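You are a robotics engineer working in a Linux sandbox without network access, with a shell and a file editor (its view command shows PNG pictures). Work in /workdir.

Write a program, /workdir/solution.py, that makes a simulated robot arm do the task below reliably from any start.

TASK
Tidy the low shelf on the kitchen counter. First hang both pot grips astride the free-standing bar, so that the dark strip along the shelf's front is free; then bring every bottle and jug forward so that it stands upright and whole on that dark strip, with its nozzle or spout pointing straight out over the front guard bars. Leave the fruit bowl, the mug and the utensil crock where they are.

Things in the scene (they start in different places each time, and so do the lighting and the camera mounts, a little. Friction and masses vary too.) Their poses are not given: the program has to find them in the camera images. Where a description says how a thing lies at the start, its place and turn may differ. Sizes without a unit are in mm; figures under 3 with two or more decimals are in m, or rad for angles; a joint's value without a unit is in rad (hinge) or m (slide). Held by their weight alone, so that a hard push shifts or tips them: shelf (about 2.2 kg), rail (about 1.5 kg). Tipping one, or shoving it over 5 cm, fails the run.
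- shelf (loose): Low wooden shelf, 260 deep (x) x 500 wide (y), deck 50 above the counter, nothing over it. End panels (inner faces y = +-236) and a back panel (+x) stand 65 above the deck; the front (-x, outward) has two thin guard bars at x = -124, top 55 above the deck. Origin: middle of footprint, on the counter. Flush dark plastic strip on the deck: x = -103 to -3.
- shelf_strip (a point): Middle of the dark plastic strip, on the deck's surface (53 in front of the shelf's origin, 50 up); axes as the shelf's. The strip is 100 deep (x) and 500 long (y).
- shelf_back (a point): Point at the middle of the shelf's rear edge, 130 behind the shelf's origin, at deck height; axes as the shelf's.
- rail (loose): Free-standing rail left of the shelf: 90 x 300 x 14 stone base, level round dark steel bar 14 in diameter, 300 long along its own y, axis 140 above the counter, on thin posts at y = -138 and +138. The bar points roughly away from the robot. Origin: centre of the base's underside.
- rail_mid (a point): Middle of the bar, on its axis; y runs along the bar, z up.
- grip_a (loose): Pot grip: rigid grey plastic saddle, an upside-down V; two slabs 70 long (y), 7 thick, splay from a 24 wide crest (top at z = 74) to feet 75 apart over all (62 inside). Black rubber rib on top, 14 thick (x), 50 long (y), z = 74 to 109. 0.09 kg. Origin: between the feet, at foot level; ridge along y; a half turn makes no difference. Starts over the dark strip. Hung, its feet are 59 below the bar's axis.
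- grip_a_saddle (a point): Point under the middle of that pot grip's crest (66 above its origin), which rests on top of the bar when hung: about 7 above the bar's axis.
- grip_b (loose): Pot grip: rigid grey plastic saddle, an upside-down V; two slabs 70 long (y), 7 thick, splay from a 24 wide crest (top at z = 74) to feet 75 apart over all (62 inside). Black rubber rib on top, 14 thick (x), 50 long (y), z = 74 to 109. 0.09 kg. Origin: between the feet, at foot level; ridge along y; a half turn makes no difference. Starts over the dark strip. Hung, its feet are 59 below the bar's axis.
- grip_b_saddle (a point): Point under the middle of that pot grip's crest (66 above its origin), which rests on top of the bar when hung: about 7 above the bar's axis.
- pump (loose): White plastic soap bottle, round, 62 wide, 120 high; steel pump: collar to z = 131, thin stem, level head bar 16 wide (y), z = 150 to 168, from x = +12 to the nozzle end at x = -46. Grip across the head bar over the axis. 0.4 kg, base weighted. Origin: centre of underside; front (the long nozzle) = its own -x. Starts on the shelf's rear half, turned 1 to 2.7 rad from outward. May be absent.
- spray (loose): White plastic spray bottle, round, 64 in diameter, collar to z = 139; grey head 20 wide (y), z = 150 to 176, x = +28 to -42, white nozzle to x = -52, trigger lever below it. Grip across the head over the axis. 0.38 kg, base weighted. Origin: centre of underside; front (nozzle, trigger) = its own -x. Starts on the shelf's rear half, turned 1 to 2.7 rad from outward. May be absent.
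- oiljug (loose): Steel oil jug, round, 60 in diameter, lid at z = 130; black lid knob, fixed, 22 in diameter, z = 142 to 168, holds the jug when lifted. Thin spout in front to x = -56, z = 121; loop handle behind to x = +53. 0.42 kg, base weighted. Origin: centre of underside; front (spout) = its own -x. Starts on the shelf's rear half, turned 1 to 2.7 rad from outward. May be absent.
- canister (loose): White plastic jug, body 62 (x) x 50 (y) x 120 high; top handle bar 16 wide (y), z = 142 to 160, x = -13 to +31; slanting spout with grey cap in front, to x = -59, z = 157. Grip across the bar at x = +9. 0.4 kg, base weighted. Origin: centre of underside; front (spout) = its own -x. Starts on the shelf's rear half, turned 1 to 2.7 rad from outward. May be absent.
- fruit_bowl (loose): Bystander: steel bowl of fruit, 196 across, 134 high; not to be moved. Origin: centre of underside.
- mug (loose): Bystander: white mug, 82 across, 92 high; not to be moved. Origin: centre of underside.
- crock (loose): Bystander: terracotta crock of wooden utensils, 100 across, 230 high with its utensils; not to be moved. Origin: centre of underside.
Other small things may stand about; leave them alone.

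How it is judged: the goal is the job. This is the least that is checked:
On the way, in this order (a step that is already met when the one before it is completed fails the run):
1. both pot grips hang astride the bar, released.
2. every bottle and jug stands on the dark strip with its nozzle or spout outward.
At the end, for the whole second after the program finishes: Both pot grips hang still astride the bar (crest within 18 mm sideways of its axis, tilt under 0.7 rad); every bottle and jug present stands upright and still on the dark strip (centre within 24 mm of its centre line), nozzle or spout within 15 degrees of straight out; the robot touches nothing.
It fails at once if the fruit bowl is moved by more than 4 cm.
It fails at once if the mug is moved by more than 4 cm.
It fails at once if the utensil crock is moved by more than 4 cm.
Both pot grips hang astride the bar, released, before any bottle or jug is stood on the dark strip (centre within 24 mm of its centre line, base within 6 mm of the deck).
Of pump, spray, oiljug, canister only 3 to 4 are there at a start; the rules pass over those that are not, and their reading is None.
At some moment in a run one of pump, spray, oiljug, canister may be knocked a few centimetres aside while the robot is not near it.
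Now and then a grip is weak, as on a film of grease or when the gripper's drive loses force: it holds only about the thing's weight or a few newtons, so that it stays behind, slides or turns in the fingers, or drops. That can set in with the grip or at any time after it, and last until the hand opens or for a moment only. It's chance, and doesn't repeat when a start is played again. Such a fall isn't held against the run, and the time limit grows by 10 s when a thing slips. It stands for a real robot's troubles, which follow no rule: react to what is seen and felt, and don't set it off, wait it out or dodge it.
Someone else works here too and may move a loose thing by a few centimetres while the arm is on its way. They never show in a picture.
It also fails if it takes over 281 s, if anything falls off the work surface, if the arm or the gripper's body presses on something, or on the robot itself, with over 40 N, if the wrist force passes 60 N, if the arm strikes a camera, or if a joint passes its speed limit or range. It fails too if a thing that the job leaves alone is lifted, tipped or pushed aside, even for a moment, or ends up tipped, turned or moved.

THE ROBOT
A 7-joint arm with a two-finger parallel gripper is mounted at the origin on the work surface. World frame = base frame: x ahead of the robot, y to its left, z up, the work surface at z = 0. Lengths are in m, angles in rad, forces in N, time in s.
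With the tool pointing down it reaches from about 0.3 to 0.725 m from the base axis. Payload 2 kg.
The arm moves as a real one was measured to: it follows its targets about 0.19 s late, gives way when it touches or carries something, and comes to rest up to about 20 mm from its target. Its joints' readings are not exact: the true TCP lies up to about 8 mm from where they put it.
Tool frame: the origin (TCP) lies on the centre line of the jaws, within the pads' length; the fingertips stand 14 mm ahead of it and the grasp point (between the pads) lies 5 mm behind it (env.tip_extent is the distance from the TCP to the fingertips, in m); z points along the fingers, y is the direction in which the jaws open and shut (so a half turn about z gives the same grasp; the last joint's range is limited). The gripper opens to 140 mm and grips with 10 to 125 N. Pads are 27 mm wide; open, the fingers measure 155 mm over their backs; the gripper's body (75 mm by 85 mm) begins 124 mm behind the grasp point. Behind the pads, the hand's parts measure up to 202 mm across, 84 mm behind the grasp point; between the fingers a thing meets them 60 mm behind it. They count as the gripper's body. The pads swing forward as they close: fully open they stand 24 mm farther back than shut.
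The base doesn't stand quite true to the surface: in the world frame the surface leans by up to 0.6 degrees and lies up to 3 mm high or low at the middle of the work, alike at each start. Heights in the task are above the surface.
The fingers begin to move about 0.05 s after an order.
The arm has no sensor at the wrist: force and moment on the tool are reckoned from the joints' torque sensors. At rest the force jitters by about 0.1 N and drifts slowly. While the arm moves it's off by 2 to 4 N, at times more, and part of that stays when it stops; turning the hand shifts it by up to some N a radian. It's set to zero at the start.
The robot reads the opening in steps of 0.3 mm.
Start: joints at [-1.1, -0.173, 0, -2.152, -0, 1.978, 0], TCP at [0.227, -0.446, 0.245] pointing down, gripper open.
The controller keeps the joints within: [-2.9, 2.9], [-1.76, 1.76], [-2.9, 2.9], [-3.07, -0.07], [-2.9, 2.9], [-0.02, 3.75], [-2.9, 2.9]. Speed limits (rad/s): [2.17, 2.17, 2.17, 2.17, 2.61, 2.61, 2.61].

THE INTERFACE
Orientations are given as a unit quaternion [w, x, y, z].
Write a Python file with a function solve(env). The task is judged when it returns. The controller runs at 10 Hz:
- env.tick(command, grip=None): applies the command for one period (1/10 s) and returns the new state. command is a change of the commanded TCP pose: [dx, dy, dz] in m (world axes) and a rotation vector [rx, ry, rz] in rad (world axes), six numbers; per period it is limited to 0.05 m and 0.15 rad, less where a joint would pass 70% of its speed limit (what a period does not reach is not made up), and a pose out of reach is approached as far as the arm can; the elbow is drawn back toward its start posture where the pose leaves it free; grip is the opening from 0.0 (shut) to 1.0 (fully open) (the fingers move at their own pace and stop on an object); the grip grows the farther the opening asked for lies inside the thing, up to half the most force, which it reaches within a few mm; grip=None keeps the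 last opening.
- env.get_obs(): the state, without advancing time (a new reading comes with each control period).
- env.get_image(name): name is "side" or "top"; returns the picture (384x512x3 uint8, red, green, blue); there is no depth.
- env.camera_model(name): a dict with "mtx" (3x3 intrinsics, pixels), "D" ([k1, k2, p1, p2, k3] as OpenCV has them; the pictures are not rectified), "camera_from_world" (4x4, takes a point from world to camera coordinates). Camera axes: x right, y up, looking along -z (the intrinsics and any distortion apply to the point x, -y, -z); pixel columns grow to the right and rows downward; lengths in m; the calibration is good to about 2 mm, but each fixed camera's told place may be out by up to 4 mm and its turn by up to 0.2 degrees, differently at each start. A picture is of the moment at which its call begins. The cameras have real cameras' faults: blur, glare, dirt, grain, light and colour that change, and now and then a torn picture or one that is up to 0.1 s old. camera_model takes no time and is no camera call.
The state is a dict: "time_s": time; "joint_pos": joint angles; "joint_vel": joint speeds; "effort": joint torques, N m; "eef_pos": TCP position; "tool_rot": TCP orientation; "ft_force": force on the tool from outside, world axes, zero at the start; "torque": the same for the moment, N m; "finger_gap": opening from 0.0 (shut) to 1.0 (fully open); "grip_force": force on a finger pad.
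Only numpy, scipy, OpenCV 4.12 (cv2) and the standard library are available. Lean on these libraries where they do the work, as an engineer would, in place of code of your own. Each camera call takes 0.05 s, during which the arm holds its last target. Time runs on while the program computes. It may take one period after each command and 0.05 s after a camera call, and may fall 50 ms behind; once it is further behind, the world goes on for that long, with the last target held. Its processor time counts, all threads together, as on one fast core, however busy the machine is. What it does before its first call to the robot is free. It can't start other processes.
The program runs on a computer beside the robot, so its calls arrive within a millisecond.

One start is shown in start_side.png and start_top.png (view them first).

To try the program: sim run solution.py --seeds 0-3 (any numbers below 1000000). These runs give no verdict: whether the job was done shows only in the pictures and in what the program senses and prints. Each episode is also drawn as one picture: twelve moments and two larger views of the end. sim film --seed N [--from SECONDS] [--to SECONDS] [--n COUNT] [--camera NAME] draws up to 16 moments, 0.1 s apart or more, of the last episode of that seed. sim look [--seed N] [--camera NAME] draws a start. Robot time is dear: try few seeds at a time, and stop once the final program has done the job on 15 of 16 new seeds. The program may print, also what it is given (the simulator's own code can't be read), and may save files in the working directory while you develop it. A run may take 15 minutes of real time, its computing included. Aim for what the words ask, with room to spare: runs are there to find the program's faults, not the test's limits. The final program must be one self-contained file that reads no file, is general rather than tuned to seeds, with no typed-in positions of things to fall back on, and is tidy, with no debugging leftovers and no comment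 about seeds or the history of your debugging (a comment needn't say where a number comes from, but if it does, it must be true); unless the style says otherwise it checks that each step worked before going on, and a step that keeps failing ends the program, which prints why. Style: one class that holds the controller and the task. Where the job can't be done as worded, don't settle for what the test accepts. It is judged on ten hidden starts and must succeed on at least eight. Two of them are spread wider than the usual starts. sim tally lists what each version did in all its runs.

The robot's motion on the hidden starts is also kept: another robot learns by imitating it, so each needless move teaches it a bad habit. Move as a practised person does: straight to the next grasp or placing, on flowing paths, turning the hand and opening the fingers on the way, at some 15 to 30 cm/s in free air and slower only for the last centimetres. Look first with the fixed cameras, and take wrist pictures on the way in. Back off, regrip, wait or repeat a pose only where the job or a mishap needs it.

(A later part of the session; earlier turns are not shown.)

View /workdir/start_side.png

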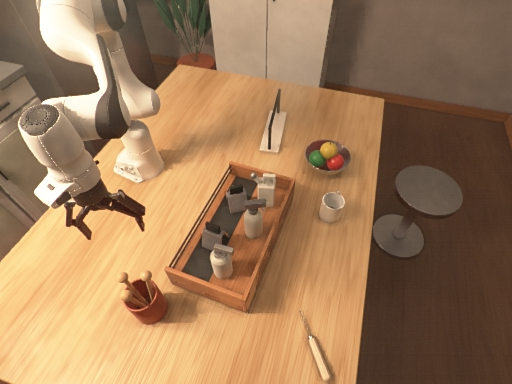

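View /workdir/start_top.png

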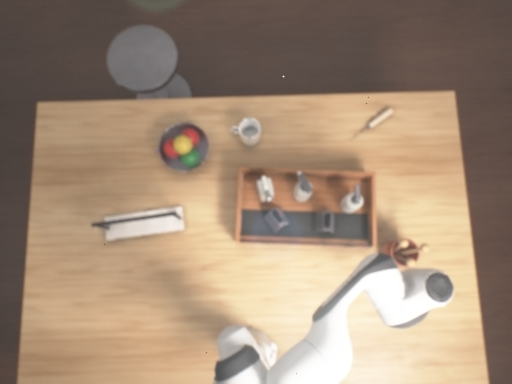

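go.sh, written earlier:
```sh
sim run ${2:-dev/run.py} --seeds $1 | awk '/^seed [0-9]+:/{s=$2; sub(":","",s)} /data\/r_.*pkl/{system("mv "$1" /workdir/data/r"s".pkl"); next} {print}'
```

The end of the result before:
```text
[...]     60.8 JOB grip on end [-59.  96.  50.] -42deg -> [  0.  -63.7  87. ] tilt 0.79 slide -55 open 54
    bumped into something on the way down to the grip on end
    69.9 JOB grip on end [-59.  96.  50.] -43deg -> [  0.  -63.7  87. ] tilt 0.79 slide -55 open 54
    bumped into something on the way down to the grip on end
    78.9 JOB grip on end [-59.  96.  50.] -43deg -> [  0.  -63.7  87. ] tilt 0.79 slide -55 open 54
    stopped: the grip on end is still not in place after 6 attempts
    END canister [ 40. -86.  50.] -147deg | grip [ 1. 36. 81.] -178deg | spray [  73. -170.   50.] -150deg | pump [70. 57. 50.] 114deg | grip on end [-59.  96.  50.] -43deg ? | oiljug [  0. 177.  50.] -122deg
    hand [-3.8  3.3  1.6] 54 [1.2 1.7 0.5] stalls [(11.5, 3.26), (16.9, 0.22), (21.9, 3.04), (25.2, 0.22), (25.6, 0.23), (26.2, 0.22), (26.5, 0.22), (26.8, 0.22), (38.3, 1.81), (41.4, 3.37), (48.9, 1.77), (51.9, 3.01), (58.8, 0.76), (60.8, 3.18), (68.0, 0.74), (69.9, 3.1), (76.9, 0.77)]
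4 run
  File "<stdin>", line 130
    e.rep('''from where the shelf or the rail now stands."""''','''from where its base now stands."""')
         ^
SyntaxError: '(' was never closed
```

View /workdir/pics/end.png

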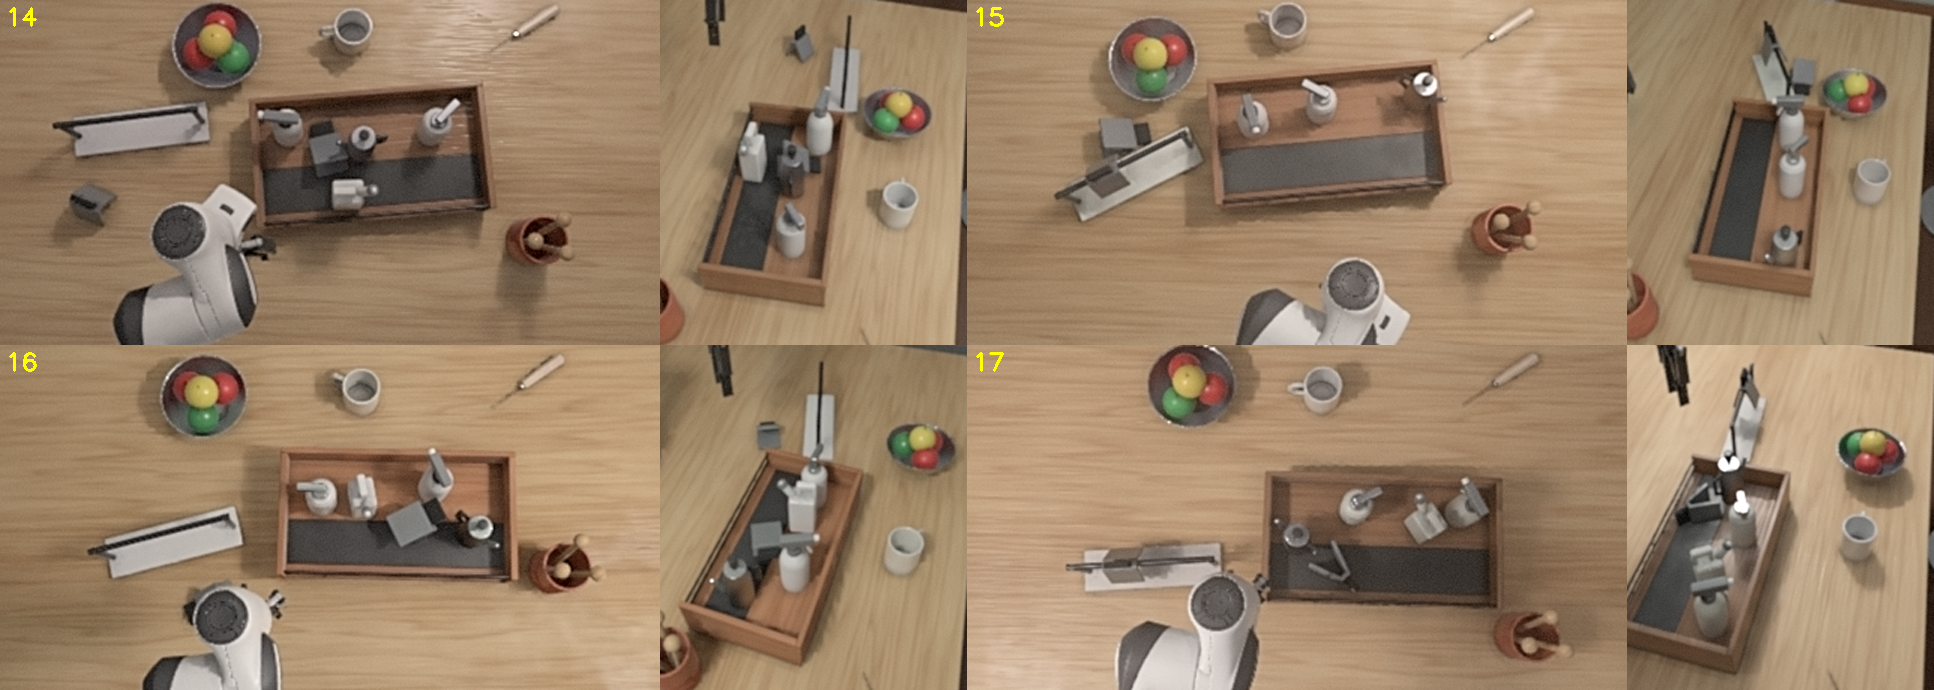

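```bash
cd /workdir && cp solution.py dev/v5.py && sed -n 1,560p solution.py
```

```bash
cd /workdir && sed -n '561,$p' solution.py
```

```bash
cd /workdir && cat dev/drop.py dev/run.py dev/go.sh dev/ed.py; sim tally
```

```text
"""Tidies the kitchen shelf: hangs both pot grips on the bar, then lines the bottles up on the dark strip.

Things are found by drawing their models into both camera views and fitting them to the pictures.
A thing's pose is (x, y, z, yaw); the tool's pose is (x, y, z, yaw, tilt), tilted about its jaw axis.
"""
import itertools
import math
import time
from types import SimpleNamespace as Record

import cv2
import numpy as np
from scipy.optimize import isotonic_regression, linear_sum_assignment
from scipy.spatial.transform import Rotation

cv2.setNumThreads(1)

MM = 1e-3
DECK = 0.050  # height of the shelf's deck
STRIP_X = -0.053  # the strip's centre line, in the shelf's frame
STRIP_END = 0.170  # bottles are stood no farther than this from the strip's middle
PITCH = 0.085  # least distance between bottles on the strip
HUNG_Z = 0.081  # height of a hung pot grip's feet
BOTTLES = ("pump", "spray", "oiljug", "canister")
FURNITURE = ("shelf", "rail")

STROKE = 0.140  # widest opening of the jaws
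TOOL_LENGTH = 0.337  # from the last joint's frame to the TCP
LINKS = ((0, 0.333, 0), (0, 0, -1), (0, 0.316, 1), (0.0825, 0, 1), (-0.0825, 0.384, -1), (0, 0, 1), (0.088, 0, 1))
JOINT_STIFFNESS = np.diag([160, 40, 125, 32, 110, 45, 9])
TOOL_STIFFNESS = np.diag([300, 300, 300, 16, 16, 16])
JOINT_FRICTION = np.array([0.85, 0.5, 0.75, 0.7, 1.8, 1.1, 0.4])
RESPONSE = (0, 0.02, 0.29, 0.74, 0.94, 1)  # share of a step that the arm has made after 0, 1, 2 ... periods
PERIOD = 0.1
WRIST_LIMIT = 2.82  # usable range of the last joint
ARM_SPAN = 0.695  # usable distance from shoulder to wrist
SPEED = 0.028  # free travel per period
TURN_SPEED = 0.13
THINKING = 0.045  # no further check of a picture is begun after this much computing in a period
ATTEMPTS = 6

FINE = 3  # models are drawn this many times finer than the pictures
BORDER = 40  # padding of the feature images, in pixels
BLUR = {"side": 0.7, "top": 1.45}
EVIDENCE = 40  # least gain in a fit that counts as having seen a thing

# Usual colour (red, green, blue) of each material, and how far a face may stray from it.
PAINT = {
    "counter": ((215, 160, 105), 60), "wood": ((150, 95, 62), 35), "strip": ((76, 64, 54), 50),
    "stone": ((235, 200, 162), 50), "white": ((195, 164, 135), 40), "grey": ((102, 84, 71), 30),
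    "head": ((145, 122, 103), 35), "steel": ((165, 140, 120), 55), "mirror": ((100, 70, 53), 30),
    "rod": ((80, 64, 52), 50), "black": ((52, 43, 37), 20),
}


# ---------------------------------------------------------------- geometry

def wrap(angle, period=2 * np.pi):
    return (angle + period / 2) % period - period / 2


def turn(yaw):
    c, s = math.cos(yaw), math.sin(yaw)
    return np.array([[c, -s, 0], [s, c, 0], [0, 0, 1]])


def to_world(pose, points):
    return np.asarray(points) @ turn(pose[3]).T + pose[:3]


def to_local(pose, points):
    return (np.asarray(points) - pose[:3]) @ turn(pose[3])


def tool_rotation(pose):
    return Rotation.from_euler("ZYX", [pose[3], pose[4], np.pi])


def joint_frames(angles):
    """Place and axes of each joint. LINKS holds each one's offset, length and twist in quarter turns."""
    place, axes, frames = np.zeros(3), np.eye(3), []
    for (offset, length, twist), angle in zip(LINKS, angles):
        place = place + offset * axes[:, 0]
        axes = axes @ np.array([[1, 0, 0], [0, 1 - abs(twist), -twist], [0, twist, 1 - abs(twist)]]) @ turn(angle)
        place = place + length * axes[:, 2]
        frames.append((place, axes))
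    return map(np.array, zip(*frames))


def jacobian(state):
    places, axes = joint_frames(state["joint_pos"])
    return np.vstack([np.cross(axes[:, :, 2], state["eef_pos"] - places).T, axes[:, :, 2].T])


def rotation_of(state):
    return Rotation.from_quat(state["tool_rot"], scalar_first=True)


def without(things, thing):
    return [t for t in things if t is not thing]


# ---------------------------------------------------------------- models (sizes in mm)

def prism(paint, start, end, rounded=False, capped=True):
    """Convex solid between two matching polygons."""
    n = len(start)
    faces = [np.arange(n), np.arange(n, 2 * n)] if capped else []
    if not rounded:
        faces += [np.array([i, (i + 1) % n, n + (i + 1) % n, n + i]) for i in range(n)]
    return Record(paint=paint, corners=np.vstack([start, end]) * MM, faces=faces, rounded=rounded)


def extrude(paint, outline, y0, y1):
    return prism(paint, [(x, y0, z) for x, z in outline], [(x, y1, z) for x, z in outline])


def box(paint, x0, x1, y0, y1, z0, z1):
    return extrude(paint, [(x0, z0), (x1, z0), (x1, z1), (x0, z1)], y0, y1)


def rod(paint, a, b, radius, end_radius=None):
    a, b = np.array(a, float), np.array(b, float)
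    angle = np.linspace(0, 2 * np.pi, 24 if radius > 18 else 12, endpoint=False)
    ring = np.c_[np.cos(angle), np.sin(angle)] @ np.linalg.svd((b - a)[None])[2][1:]
    return prism(paint, a + radius * ring, b + (end_radius or radius) * ring, rounded=True, capped=radius > 10)


def drum(paint, z0, z1, radius, top_radius=None):
    return rod(paint, (0, 0, z0), (0, 0, z1), radius, top_radius)


def shape(*parts):
    """Gathers parts for drawing. Each flat face, round side or run of thin rods is a patch of one colour."""
    patches, pieces, first = [], [], 0
    for part in parts:
        faces, side = [], None
        for face in part.faces:
            a, b, c = part.corners[face[:3]]
            normal = np.cross(b - a, c - a)
            normal *= np.sign(normal @ (a - part.corners.mean(0))) / np.linalg.norm(normal)
            faces.append((len(patches), first + face))
            patches.append((normal, normal @ a, part.paint))
        if part.rounded:
            if faces or not pieces or pieces[-1][1] or patches[-1][2] != part.paint:
                patches.append((np.zeros(3), -1.0, part.paint))
            side = (len(patches) - 1, slice(first, first + len(part.corners)))
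        pieces.append((side, faces))
        first += len(part.corners)
    normals, offsets, paints = zip(*patches)
    return Record(corners=np.vstack([p.corners for p in parts]), middles=np.array([p.corners.mean(0) for p in parts]),
                  pieces=pieces, normals=np.array(normals), offsets=np.array(offsets),
                  colour=np.float32([PAINT[p][0] for p in paints]), spread=np.float32([PAINT[p][1] for p in paints]))


# How a pot grip lies after a fall: its turn from upright, and where its origin then is (m).
FALLEN = {"grip on end": (Rotation.from_euler("x", np.pi / 2), (0, 0.045, 0.035)),
          "grip on side": (Rotation.from_euler("y", 1.844), (-0.045, 0, 0.036))}


def toppled(kind, points):
    rotation, origin = FALLEN[kind]
    return rotation.apply(points) + origin


def pot_grip(kind):
    parts = [extrude("grey", [(s * 37.5, 0), (s * 31, 0), (s * 6, 70), (s * 12, 74)], -35, 35) for s in (-1, 1)]
    parts += [box("grey", -12, 12, -35, 35, 66, 74), box("black", -7, 7, -25, 25, 74, 109)]
    if kind in FALLEN:
        for part in parts:
            part.corners = toppled(kind, part.corners)
    return shape(*parts)


SHAPES = {
    "deck": shape(box("wood", -130, 118, -236, 236, 0, 50)),
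    "strip": shape(box("strip", -103, -3, -236, 236, 49.9, 50)),
    "left": shape(box("wood", -130, 130, 236, 250, 0, 115)),
    "right": shape(box("wood", -130, 130, -250, -236, 0, 115)),
    "back": shape(box("wood", 118, 130, -236, 236, 0, 115)),
    "guard": shape(*[rod("rod", (-124, -236, z), (-124, 236, z), 3) for z in (78, 102)]),
    "stone": shape(box("stone", -45, 45, -150, 150, 0, 14)),
    "posts": shape(*[rod("rod", (0, y, 14), (0, y, 135), 5) for y in (-138, 138)]),
    "bar": shape(rod("rod", (0, -150, 140), (0, 150, 140), 7)),
    **{kind: pot_grip(kind) for kind in ("grip", *FALLEN)},
    "pump": shape(drum("white", 0, 107, 31), drum("white", 107, 120, 31, 25), drum("steel", 120, 131, 16),
                  drum("steel", 131, 150, 5), box("steel", -46, 12, -8, 8, 150, 168)),
    "spray": shape(drum("white", 0, 98, 32), drum("white", 98, 125, 32, 21), drum("grey", 125, 139, 15),
                   drum("grey", 139, 150, 6), box("head", -42, 28, -10, 10, 150, 176),
                   rod("white", (-42, 0, 167), (-52, 0, 167), 6), rod("white", (-27, 0, 150), (-36, 0, 122), 4)),
    "oiljug": shape(drum("mirror", 0, 70, 30), drum("mirror", 70, 127, 30, 24), drum("steel", 127, 130, 23),
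                    drum("black", 130, 142, 6), drum("black", 142, 168, 11),
                    rod("mirror", (-26, 0, 52), (-51, 0, 117), 6, 5), rod("steel", (-51, 0, 115), (-51, 0, 120), 4),
                    rod("black", (25, 0, 107), (48, 0, 96), 4.5), rod("black", (48, 0, 98), (48, 0, 50), 4.5),
                    rod("black", (48, 0, 52), (30, 0, 42), 4.5)),
    "canister": shape(box("white", -31, 31, -25, 25, 0, 120), box("white", -13, -5, -8, 8, 120, 142),
                      box("white", 23, 31, -8, 8, 120, 142), box("white", -13, 31, -8, 8, 142, 160),
                      rod("white", (-21, 0, 120), (-42, 0, 147), 8), rod("head", (-42, 0, 147), (-50, 0, 157), 9)),
}
# The shelf's walls: outward direction and distance from its middle (m).
WALLS = {"back": ((1, 0), 0.124), "guard": ((-1, 0), 0.124), "left": ((0, 1), 0.243), "right": ((0, -1), 0.243)}

# Where the TCP goes on each thing (m), the tool's turn against it, the width between the pads (m), its weight (N).
HOLDS = {
    "grip": Record(point=(0, 0, 0.099), yaw=np.pi / 2, width=0.014, weight=0.9),
    "grip on end": Record(point=toppled("grip on end", (0, 0.004, 0.1)), yaw=np.pi / 2, width=0.014, weight=0.9),
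    "grip on side": Record(point=toppled("grip on side", (-0.009, 0, 0.06)), yaw=0.0, width=0.070, weight=0.9),
    "pump": Record(point=(-0.002, 0, 0.157), yaw=0.0, width=0.016, weight=3.9),
    "spray": Record(point=(0, 0, 0.164), yaw=0.0, width=0.020, weight=3.7),
    "oiljug": Record(point=(0, 0, 0.156), yaw=0.0, width=0.022, weight=4.1),
    "canister": Record(point=(0.009, 0, 0.150), yaw=0.0, width=0.016, weight=3.9),
}


def row(a, b, count, radius, z0, z1):
    """A row of upright cylinders (x, y, radius, bottom, top); room is reckoned between such cylinders."""
    return [(x, y, radius, z0, z1) for x, y in np.linspace(a, b, count)]


BULK = {kind: np.array(cylinders) * MM for kind, cylinders in {
    "shelf": row((-124, -243), (124, -243), 12, 8, 0, 115) + row((-124, 243), (124, 243), 12, 8, 0, 115)
    + row((124, -222), (124, 222), 20, 8, 0, 115) + row((-124, -222), (-124, 222), 20, 5, 0, 105),
    "rail": row((0, -144), (0, 144), 17, 7, 133, 147) + row((0, -138), (0, 138), 2, 6, 0, 140),
    "grip": row((0, -18), (0, 18), 4, 7, 74, 109) + row((0, -21), (0, 21), 3, 16, 55, 74)
    + row((-11, -22), (-11, 22), 3, 15, 28, 55) + row((11, -22), (11, 22), 3, 15, 28, 55)
    + row((-26, -24), (-26, 24), 3, 13, 0, 28) + row((26, -24), (26, 24), 3, 13, 0, 28),
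    "grip on end": row((0, -57), (0, -36), 3, 7, 10, 60) + [(0, -16, 16, 0, 70), (0, 22, 36, 0, 70)],
    "grip on side": row((-30, -18), (-30, 18), 2, 20, 0, 72) + row((8, -18), (8, 18), 2, 17, 0, 45) + [(42, 0, 24, 0, 22)],
    "pump": [(0, 0, 31, 0, 120), (0, 0, 15, 120, 131)] + row((-39, 0), (5, 0), 4, 8, 148, 168),
    "spray": [(0, 0, 32, 0, 120), (0, 0, 16, 120, 139), (-34, 0, 8, 118, 150)] + row((-43, 0), (19, 0), 5, 10, 150, 176),
    "oiljug": [(0, 0, 30, 0, 130), (0, 0, 11, 130, 168), (-36, 0, 8, 55, 105), (-49, 0, 7, 90, 122), (43, 0, 10, 36, 112)],
    "canister": row((-19, -13), (19, -13), 3, 15, 0, 120) + row((-19, 13), (19, 13), 3, 15, 0, 120)
    + row((-6, 0), (24, 0), 3, 8, 120, 160) + [(-33, 0, 10, 120, 150), (-49, 0, 10, 138, 164)],
}.items()}


def hand_bulk(opening, tilt):
    """Cylinders that cover the pads, their links, the gripper's body and the wrist, about the TCP."""
    half, c, s = opening / MM / 2, math.cos(tilt), math.sin(tilt)
    finger = [(x, half + 4, 5, z0, z0 + 31) for x in (-9, 9) for z0 in (-14, 17)]
    finger += [(0, half + 16, 18, 48, 80), (0, max(half + 16, 40), 19, 80, 115), (0, 45, 22, 115, 170)]
    pieces = [(x, side * y, *size) for x, y, *size in finger for side in (-1, 1)] + [(0, 0, 45, 125, 200), (0, 0, 60, 200, 280)]
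    return MM * np.array([(c * x + s * (z0 + z1) / 2, y, radius, c * z0 - s * x - abs(s) * radius, c * z1 - s * x)
                          for x, y, radius, z0, z1 in pieces])


def moved_bulk(cylinders, poses):
    """Cylinders at each of some poses, indexed by pose and cylinder."""
    x, y, z, yaw = np.atleast_2d(poses).T[:4, :, None]
    u, v, radius, bottom, top = cylinders.T
    c, s = np.cos(yaw), np.sin(yaw)
    return np.stack([x + c * u - s * v, y + s * u + c * v, radius + 0 * z, bottom + z, top + z], -1)


def bulk_of(things):
    return np.vstack([moved_bulk(BULK[t.kind], t.pose)[0] for t in things])


# ---------------------------------------------------------------- cameras and pictures

def make_camera(name, model):
    extrinsic = np.diag([1.0, -1.0, -1.0]) @ np.asarray(model["camera_from_world"])[:3]
    mtx = np.asarray(model["mtx"])
    maps = cv2.initUndistortRectifyMap(mtx, np.asarray(model["D"]), None, mtx, (512, 384), cv2.CV_16SC2)
    return Record(name=name, matrix=mtx @ extrinsic, eye=-extrinsic[:, :3].T @ extrinsic[:, 3], focal=mtx[0, 0],
                  maps=maps, blur=BLUR[name], noise=15.0)


def project(camera, points):
    rays = points @ camera.matrix[:, :3].T + camera.matrix[:, 3]
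    return rays[..., :2] / rays[..., 2:]


def shift_camera(camera, seen, agreed):
    """Moves a camera model so that what it saw at one pose appears at the agreed one."""
    rotation = turn(seen[3] - agreed[3])
    offset = seen[:3] - rotation @ agreed[:3]
    camera.matrix = camera.matrix @ np.block([[rotation, offset[:, None]], [0, 0, 0, 1]])
    camera.eye = (camera.eye - offset) @ rotation


def smooth(image, sigma):
    size = 2 * int(2.2 * sigma + 0.5) + 1
    return cv2.GaussianBlur(image, (size, size), sigma)


def detail(image, camera):
    """Takes out most of the slow changes: shading, soft shadows and glare."""
    return cv2.scaleAdd(smooth(image, 1.5 + camera.blur), -0.85, image)


def make_view(camera, frames):
    """Merges frames into one undistorted picture; `clear` is zero where the arm is in the way."""
    frames = [cv2.remap(f, *camera.maps, cv2.INTER_CUBIC) * np.float32(120 / (1 + f[::4, ::4].mean())) for f in frames]
    image = frames[0]
    if len(frames) > 2:
        image = (sum(frames) - np.maximum.reduce(frames) - np.minimum.reduce(frames)) / (len(frames) - 2)
    return Record(camera=camera, image=smooth(image, 0.5), clear=np.ones(image.shape[:2], np.float32), features=None)


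def halved(view):
    full = view.camera
    camera = Record(name=full.name, matrix=np.diag([0.5, 0.5, 1]) @ full.matrix, eye=full.eye, blur=0.7, noise=full.noise)
    return Record(camera=camera, image=cv2.pyrDown(view.image), clear=cv2.pyrDown(view.clear), features=None)


def calibrate_colours(view, shelf):
    """Gives the deck's wood its usual colour, measures the grain, and keeps samples to match later views to."""
    camera = view.camera
    x, y = np.meshgrid(np.linspace(0.005, 0.11, 12), np.linspace(-0.22, 0.22, 40))
    pixels = project(camera, to_world(shelf.pose, np.c_[x.ravel(), y.ravel(), np.full(x.size, DECK)]))
    u, v = np.clip(pixels, 0, (511, 383)).astype(int).T
    deck = view.image[v, u] + 1
    warmth = deck[:, 0] / deck[:, 2]
    view.image *= np.float32(PAINT["wood"][0]) / np.median(deck[warmth >= np.median(warmth)], 0)
    area = view.image[v.min():v.max(), u.min():u.max()]
    camera.noise = math.hypot(12, 3 * np.median(np.linalg.norm(area - cv2.medianBlur(area, 3), axis=2)))
    camera.sampled = np.s_[max(v.min() - 40, 0):v.max() + 40:3, max(u.min() - 40, 0):u.max() + 40:3]
    camera.samples = view.image[camera.sampled] + 1


def match_colours(view):
    camera = view.camera
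    level = camera.samples.sum(2)
    usable = (view.clear[camera.sampled] > 0) & (level <= np.percentile(level, 40))
    if usable.any():
        view.image *= np.median(camera.samples[usable] / (view.image[camera.sampled][usable] + 1), 0)


def arm_outline(state, with_pads=True):
    """Capsules (end, end, radius) that cover the arm and the hand."""
    (shoulder, _, upper, elbow, wrist, _, hub), axes = joint_frames(state["joint_pos"])
    forearm, bulge = axes[4, :, 2], wrist + 0.075 * axes[4, :, 1]
    tool = rotation_of(state).as_matrix()

    def hand(across, back):
        return state["eef_pos"] + tool @ (0, across, -back)

    capsules = [(shoulder, upper, 0.09), (upper, elbow, 0.11), (wrist - 0.384 * forearm, wrist, 0.06),
                (bulge - 0.2 * forearm, bulge, 0.05), (wrist, hub, 0.06),
                (hand(0, 0.39), hand(0, 0.17), 0.05), (hand(0, 0.27), hand(0, 0.26), 0.08)]
    half = state["finger_gap"] * STROKE / 2
    for side in (-1, 1):
        capsules.append((hand(side * (half + 0.015), 0.07), hand(side * 0.045, 0.16), 0.022))
        if with_pads:
            capsules.append((hand(side * (half + 0.004), -0.004), hand(side * (half + 0.004), 0.06), 0.012))
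    return capsules


def pads_shape(state):
    """The two pads about the TCP, in world axes; they swing back on 100 mm links as they open."""
    half = state["finger_gap"] * STROKE / MM / 2
    tip = 14 - 100 + math.sqrt(100 ** 2 - (half - 5) ** 2)
    pads = [box("black", -13.5, 13.5, side * half, side * (half + 7.5), tip - 65, tip) for side in (-1, 1)]
    for pad in pads:
        pad.corners = rotation_of(state).apply(pad.corners)
    return shape(*pads)


def hide_arm(view, capsules):
    camera = view.camera
    for a, b, radius in capsules:
        ends = np.array([a, b])
        depth = max((ends @ camera.matrix[2, :3] + camera.matrix[2, 3]).min(), 0.1)
        start, end = np.rint(project(camera, ends)).astype(int).tolist()
        cv2.line(view.clear, start, end, 0, int(2 * radius * camera.focal / depth) + 6)


# ---------------------------------------------------------------- fitting models to pictures

def layers(camera, things):
    """The (thing, shape) pairs of a scene, from far to near."""
    order = []
    for thing in things:
        if thing.kind == "shelf":
            eye = to_local(thing.pose, camera.eye)[:2]
            order += [(-13, thing, "deck"), (-12, thing, "strip")]
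            order += [(10 if eye @ outward > far else -14, thing, name) for name, (outward, far) in WALLS.items()]
        elif thing.kind == "rail":
            order += [(-30, thing, name) for name in ("stone", "posts", "bar")]
        else:
            order.append((-math.dist(thing.pose[:2], camera.eye[:2]), thing, thing.kind))
    return [(thing, SHAPES[name] if name in SHAPES else thing.shape) for _, thing, name in sorted(order, key=lambda entry: entry[0])]


def draw(canvas, corner, camera, solid, pose, inks):
    """Paints a shape, each patch in its own ink, on a fine canvas that begins at pixel `corner`."""
    pixels = (project(camera, to_world(pose, solid.corners)) - corner + 0.5) * FINE - 0.5
    pixels = np.rint(pixels * 16).astype(np.int32)
    eye = to_local(pose, camera.eye)
    facing = (solid.normals @ eye > solid.offsets).tolist()
    for index in np.argsort(solid.middles @ eye).tolist():
        side, faces = solid.pieces[index]
        if side:
            cv2.fillConvexPoly(canvas, cv2.convexHull(pixels[side[1]]), inks[side[0]], cv2.LINE_8, 4)
        for patch, face in faces:
            if facing[patch]:
                cv2.fillConvexPoly(canvas, pixels[face], inks[patch], cv2.LINE_8, 4)


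def frame_of(view, thing, margin):
    size = np.array(view.clear.shape[::-1])
    pixels = np.vstack([project(view.camera, to_world(thing.pose, s.corners)) for _, s in layers(view.camera, [thing])])
    low = np.clip(np.floor(pixels.min(0) - margin), 0, size - 16).astype(int)
    return low, np.clip(np.ceil(pixels.max(0) + margin), low + 16, size).astype(int)


def make_window(view, thing, others, margin=7):
    """The part of a view around a thing, with the rest of the scene drawn behind and before it."""
    camera = view.camera
    low, high = frame_of(view, thing, margin)
    width, height = high - low
    behind, before = np.zeros((2, height * FINE, width * FINE), np.uint8)
    colour, spread = [np.float32([PAINT["counter"][0]])], [np.float32([PAINT["counter"][1]])]
    scene = layers(camera, [thing, *others])
    own = [i for i, (owner, _) in enumerate(scene) if owner is thing]
    redrawn, count = [], 1
    for i, (owner, solid) in enumerate(scene):
        pixels = project(camera, to_world(owner.pose, solid.corners))
        if owner is not thing and ((pixels.max(0) < low).any() or (pixels.min(0) > high).any()):
            continue
        inks = list(range(count, count + len(solid.colour)))
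        count += len(inks)
        colour.append(solid.colour)
        spread.append(solid.spread)
        if own[0] <= i <= own[-1]:
            redrawn.append((solid, None if owner is thing else owner.pose, inks))
        else:
            draw(before if i > own[0] else behind, low, camera, solid, owner.pose, inks)
    cut = np.s_[low[1]:high[1], low[0]:high[0]]
    return Record(camera=camera, corner=low, size=(width, height), behind=behind, before=before, redrawn=redrawn,
                  colour=np.vstack(colour), spread=np.hstack(spread), clear=view.clear[cut].ravel(),
                  seen=detail(view.image[cut], camera).reshape(-1, 3),
                  pixel=np.arange(height * width).reshape(height, width).repeat(FINE, 0).repeat(FINE, 1).ravel())


def sketch(window, pose):
    canvas = window.behind.copy()
    for solid, fixed, inks in window.redrawn:
        if fixed is not None or pose is not None:
            draw(canvas, window.corner, window.camera, solid, pose if fixed is None else fixed, inks)
    return cv2.copyTo(window.before, window.before, canvas)


def as_seen(window, image):
    return detail(smooth(image, window.camera.blur), window.camera).reshape(len(window.seen), -1)


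def compare(window, pose):
    """Cost of explaining a window with its thing at `pose` (None: absent), every patch at its best colour."""
    canvas = sketch(window, pose)
    used = np.flatnonzero(cv2.calcHist([canvas], [0], None, [256], [0, 256]))
    column = np.zeros(256, np.uint8)
    column[used] = np.arange(len(used))
    cover = np.bincount(window.pixel * len(used) + cv2.LUT(canvas, column).ravel(), minlength=len(window.seen) * len(used))
    basis = as_seen(window, cover.astype(np.float32).reshape(*window.size[::-1], -1)) * np.float32(FINE ** -2)
    miss = window.seen - basis @ window.colour[used]
    variance = window.camera.noise ** 2
    pull = 3 * variance / window.spread[used] ** 2
    weight = window.clear
    for _ in range(2):
        weighted = basis.T * weight
        tint = np.linalg.solve(weighted @ basis + np.diag(pull), weighted @ miss).astype(np.float32)
        rest = miss - basis @ tint
        excess = np.einsum("ij,ij->i", rest, rest) / variance
        weight = window.clear / (1 + excess)
    palette = window.colour.copy()
    palette[used] += tint
    worth = 1 / (1 + window.camera.blur ** 2)
    cost = window.clear @ np.log1p(excess) + pull @ (tint ** 2).sum(1) / variance
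    return Record(cost=worth * float(cost), rest=rest, weight=weight * (worth / variance), palette=palette, canvas=canvas)


def refine(windows, pose, steps, rounds):
    """Gauss-Newton fit of a pose along the given small steps; returns it with each window's cost."""
    def painted(window, canvas, palette):
        return as_seen(window, cv2.resize(np.take(palette, canvas, 0), window.size, interpolation=cv2.INTER_AREA)).ravel()

    results = [compare(w, pose) for w in windows]
    for _ in range(rounds):
        normal, slope = 0.05 * np.eye(len(steps)), np.zeros(len(steps))
        for window, result in zip(windows, results):
            change = np.array([painted(window, sketch(window, pose + s), result.palette) for s in steps])
            change -= painted(window, result.canvas, result.palette)
            weighted = change * result.weight.repeat(3)
            normal += weighted @ change.T
            slope += weighted @ result.rest.ravel()
        move = np.linalg.solve(normal, slope)
        for stretch in (2.2, 1.0):
            trial = pose + np.clip(stretch * move, -4, 4) @ steps
            outcome = [compare(w, trial) for w in windows]
            if sum(r.cost for r in outcome) < sum(r.cost for r in results):
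                pose, results = trial, outcome
                break
        else:
            break
        if np.abs(move).max() < 0.1:
            break
        steps = -steps
    return pose, [r.cost for r in results]


def fit(views, kind, pose, others, rounds, turning=True):
    """Refines a guess. Its gain says how much better the views are explained with the thing than without."""
    thing = Record(kind=kind, pose=pose)
    windows = [make_window(view, thing, others) for view in views]
    steps = np.diag([1.5 * MM, 1.5 * MM, 0, 0.01 if kind in FURNITURE else 0.06])[[0, 1, 3] if turning else [0, 1]]
    thing.pose, costs = refine(windows, pose, steps, rounds)
    thing.gains = {w.camera.name: compare(w, None).cost - cost for w, cost in zip(windows, costs)}
    thing.gain = sum(thing.gains.values())
    return thing


def best_of(fits):
    return max(fits, key=lambda thing: thing.gain)


def fit_any_turn(views, kind, pose, others):
    """Fits a thing whose place is about known, trying it at every turn."""
    first = fit(views, kind, pose, others, 4)
    if kind not in BOTTLES:
        return first
    windows = [make_window(view, first, others, 10) for view in views]
    poses = [first.pose + (0, 0, 0, a) for a in np.arange(0, 2 * np.pi, np.pi / (16 if kind == "oiljug" else 6))]
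    cost = np.array([sum(compare(w, p).cost for w in windows) for p in poses])
    dips = [i for i in np.argsort(cost) if i and cost[i] <= min(cost[i - 1], cost[(i + 1) % len(cost)])]
    return best_of([first] + [fit(views, kind, poses[i], others, 5) for i in dips[:2]])


def features(image):
    """Edge directions, local brightness and local warmth of colour, all but free of the lighting."""
    log = cv2.log(image + np.float32(25))
    channels = cv2.transform(log, np.float32([[1, 1, 1]]) / 3), cv2.transform(log, np.float32([[1, 0, -1]]))
    gx, gy = ([cv2.Sobel(c, -1, 1 - axis, axis, scale=0.125) for c in channels] for axis in (0, 1))
    xx, yy, xy = gx[0] ** 2 + gx[1] ** 2, gy[0] ** 2 + gy[1] ** 2, gx[0] * gy[0] + gx[1] * gy[1]
    strength = xx + yy + 0.5 * smooth(xx + yy, 2.0) + 0.02 ** 2
    contrast = [0.7 * np.tanh(4 * (c - smooth(c, 3.0))) for c in channels]
    return cv2.merge([(xx - yy) / strength, 2 * xy / strength, *contrast])


def match(view, thing, ground, offsets):
    """How well a thing's template matches a view when the thing is shifted by each of a grid of offsets."""
    camera = view.camera
    if view.features is None:
        view.features = cv2.copyMakeBorder(features(view.image) * view.clear[..., None], *[BORDER] * 4, cv2.BORDER_CONSTANT)
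    low, high = frame_of(view, thing, 4)
    size = high - low
    canvas = np.full((size[1] * FINE, size[0] * FINE, 3), PAINT[ground][0], np.uint8)
    for _, solid in layers(camera, [thing]):
        draw(canvas, low, camera, solid, thing.pose, (solid.colour * (0.85 + 0.25 * solid.normals[:, 2:])).tolist())
    template = features(smooth(cv2.resize(canvas, size, interpolation=cv2.INTER_AREA).astype(np.float32), camera.blur))
    middle = thing.pose[:3] + (0, 0, 0.11 if thing.kind in BOTTLES else 0.06)
    at = project(camera, middle + offsets) - project(camera, middle) + low + BORDER
    limit = np.array(view.features.shape[1::-1]) - size
    first = np.clip(np.floor(at.min((0, 1))), 0, limit).astype(int)
    last = np.clip(np.ceil(at.max((0, 1))), first, limit).astype(int) + size
    score = cv2.matchTemplate(view.features[first[1]:last[1], first[0]:last[0]], template, cv2.TM_CCORR)
    return cv2.remap(score, np.float32(at - first), None, cv2.INTER_LINEAR) / (np.linalg.norm(template) + 1e-3)
```

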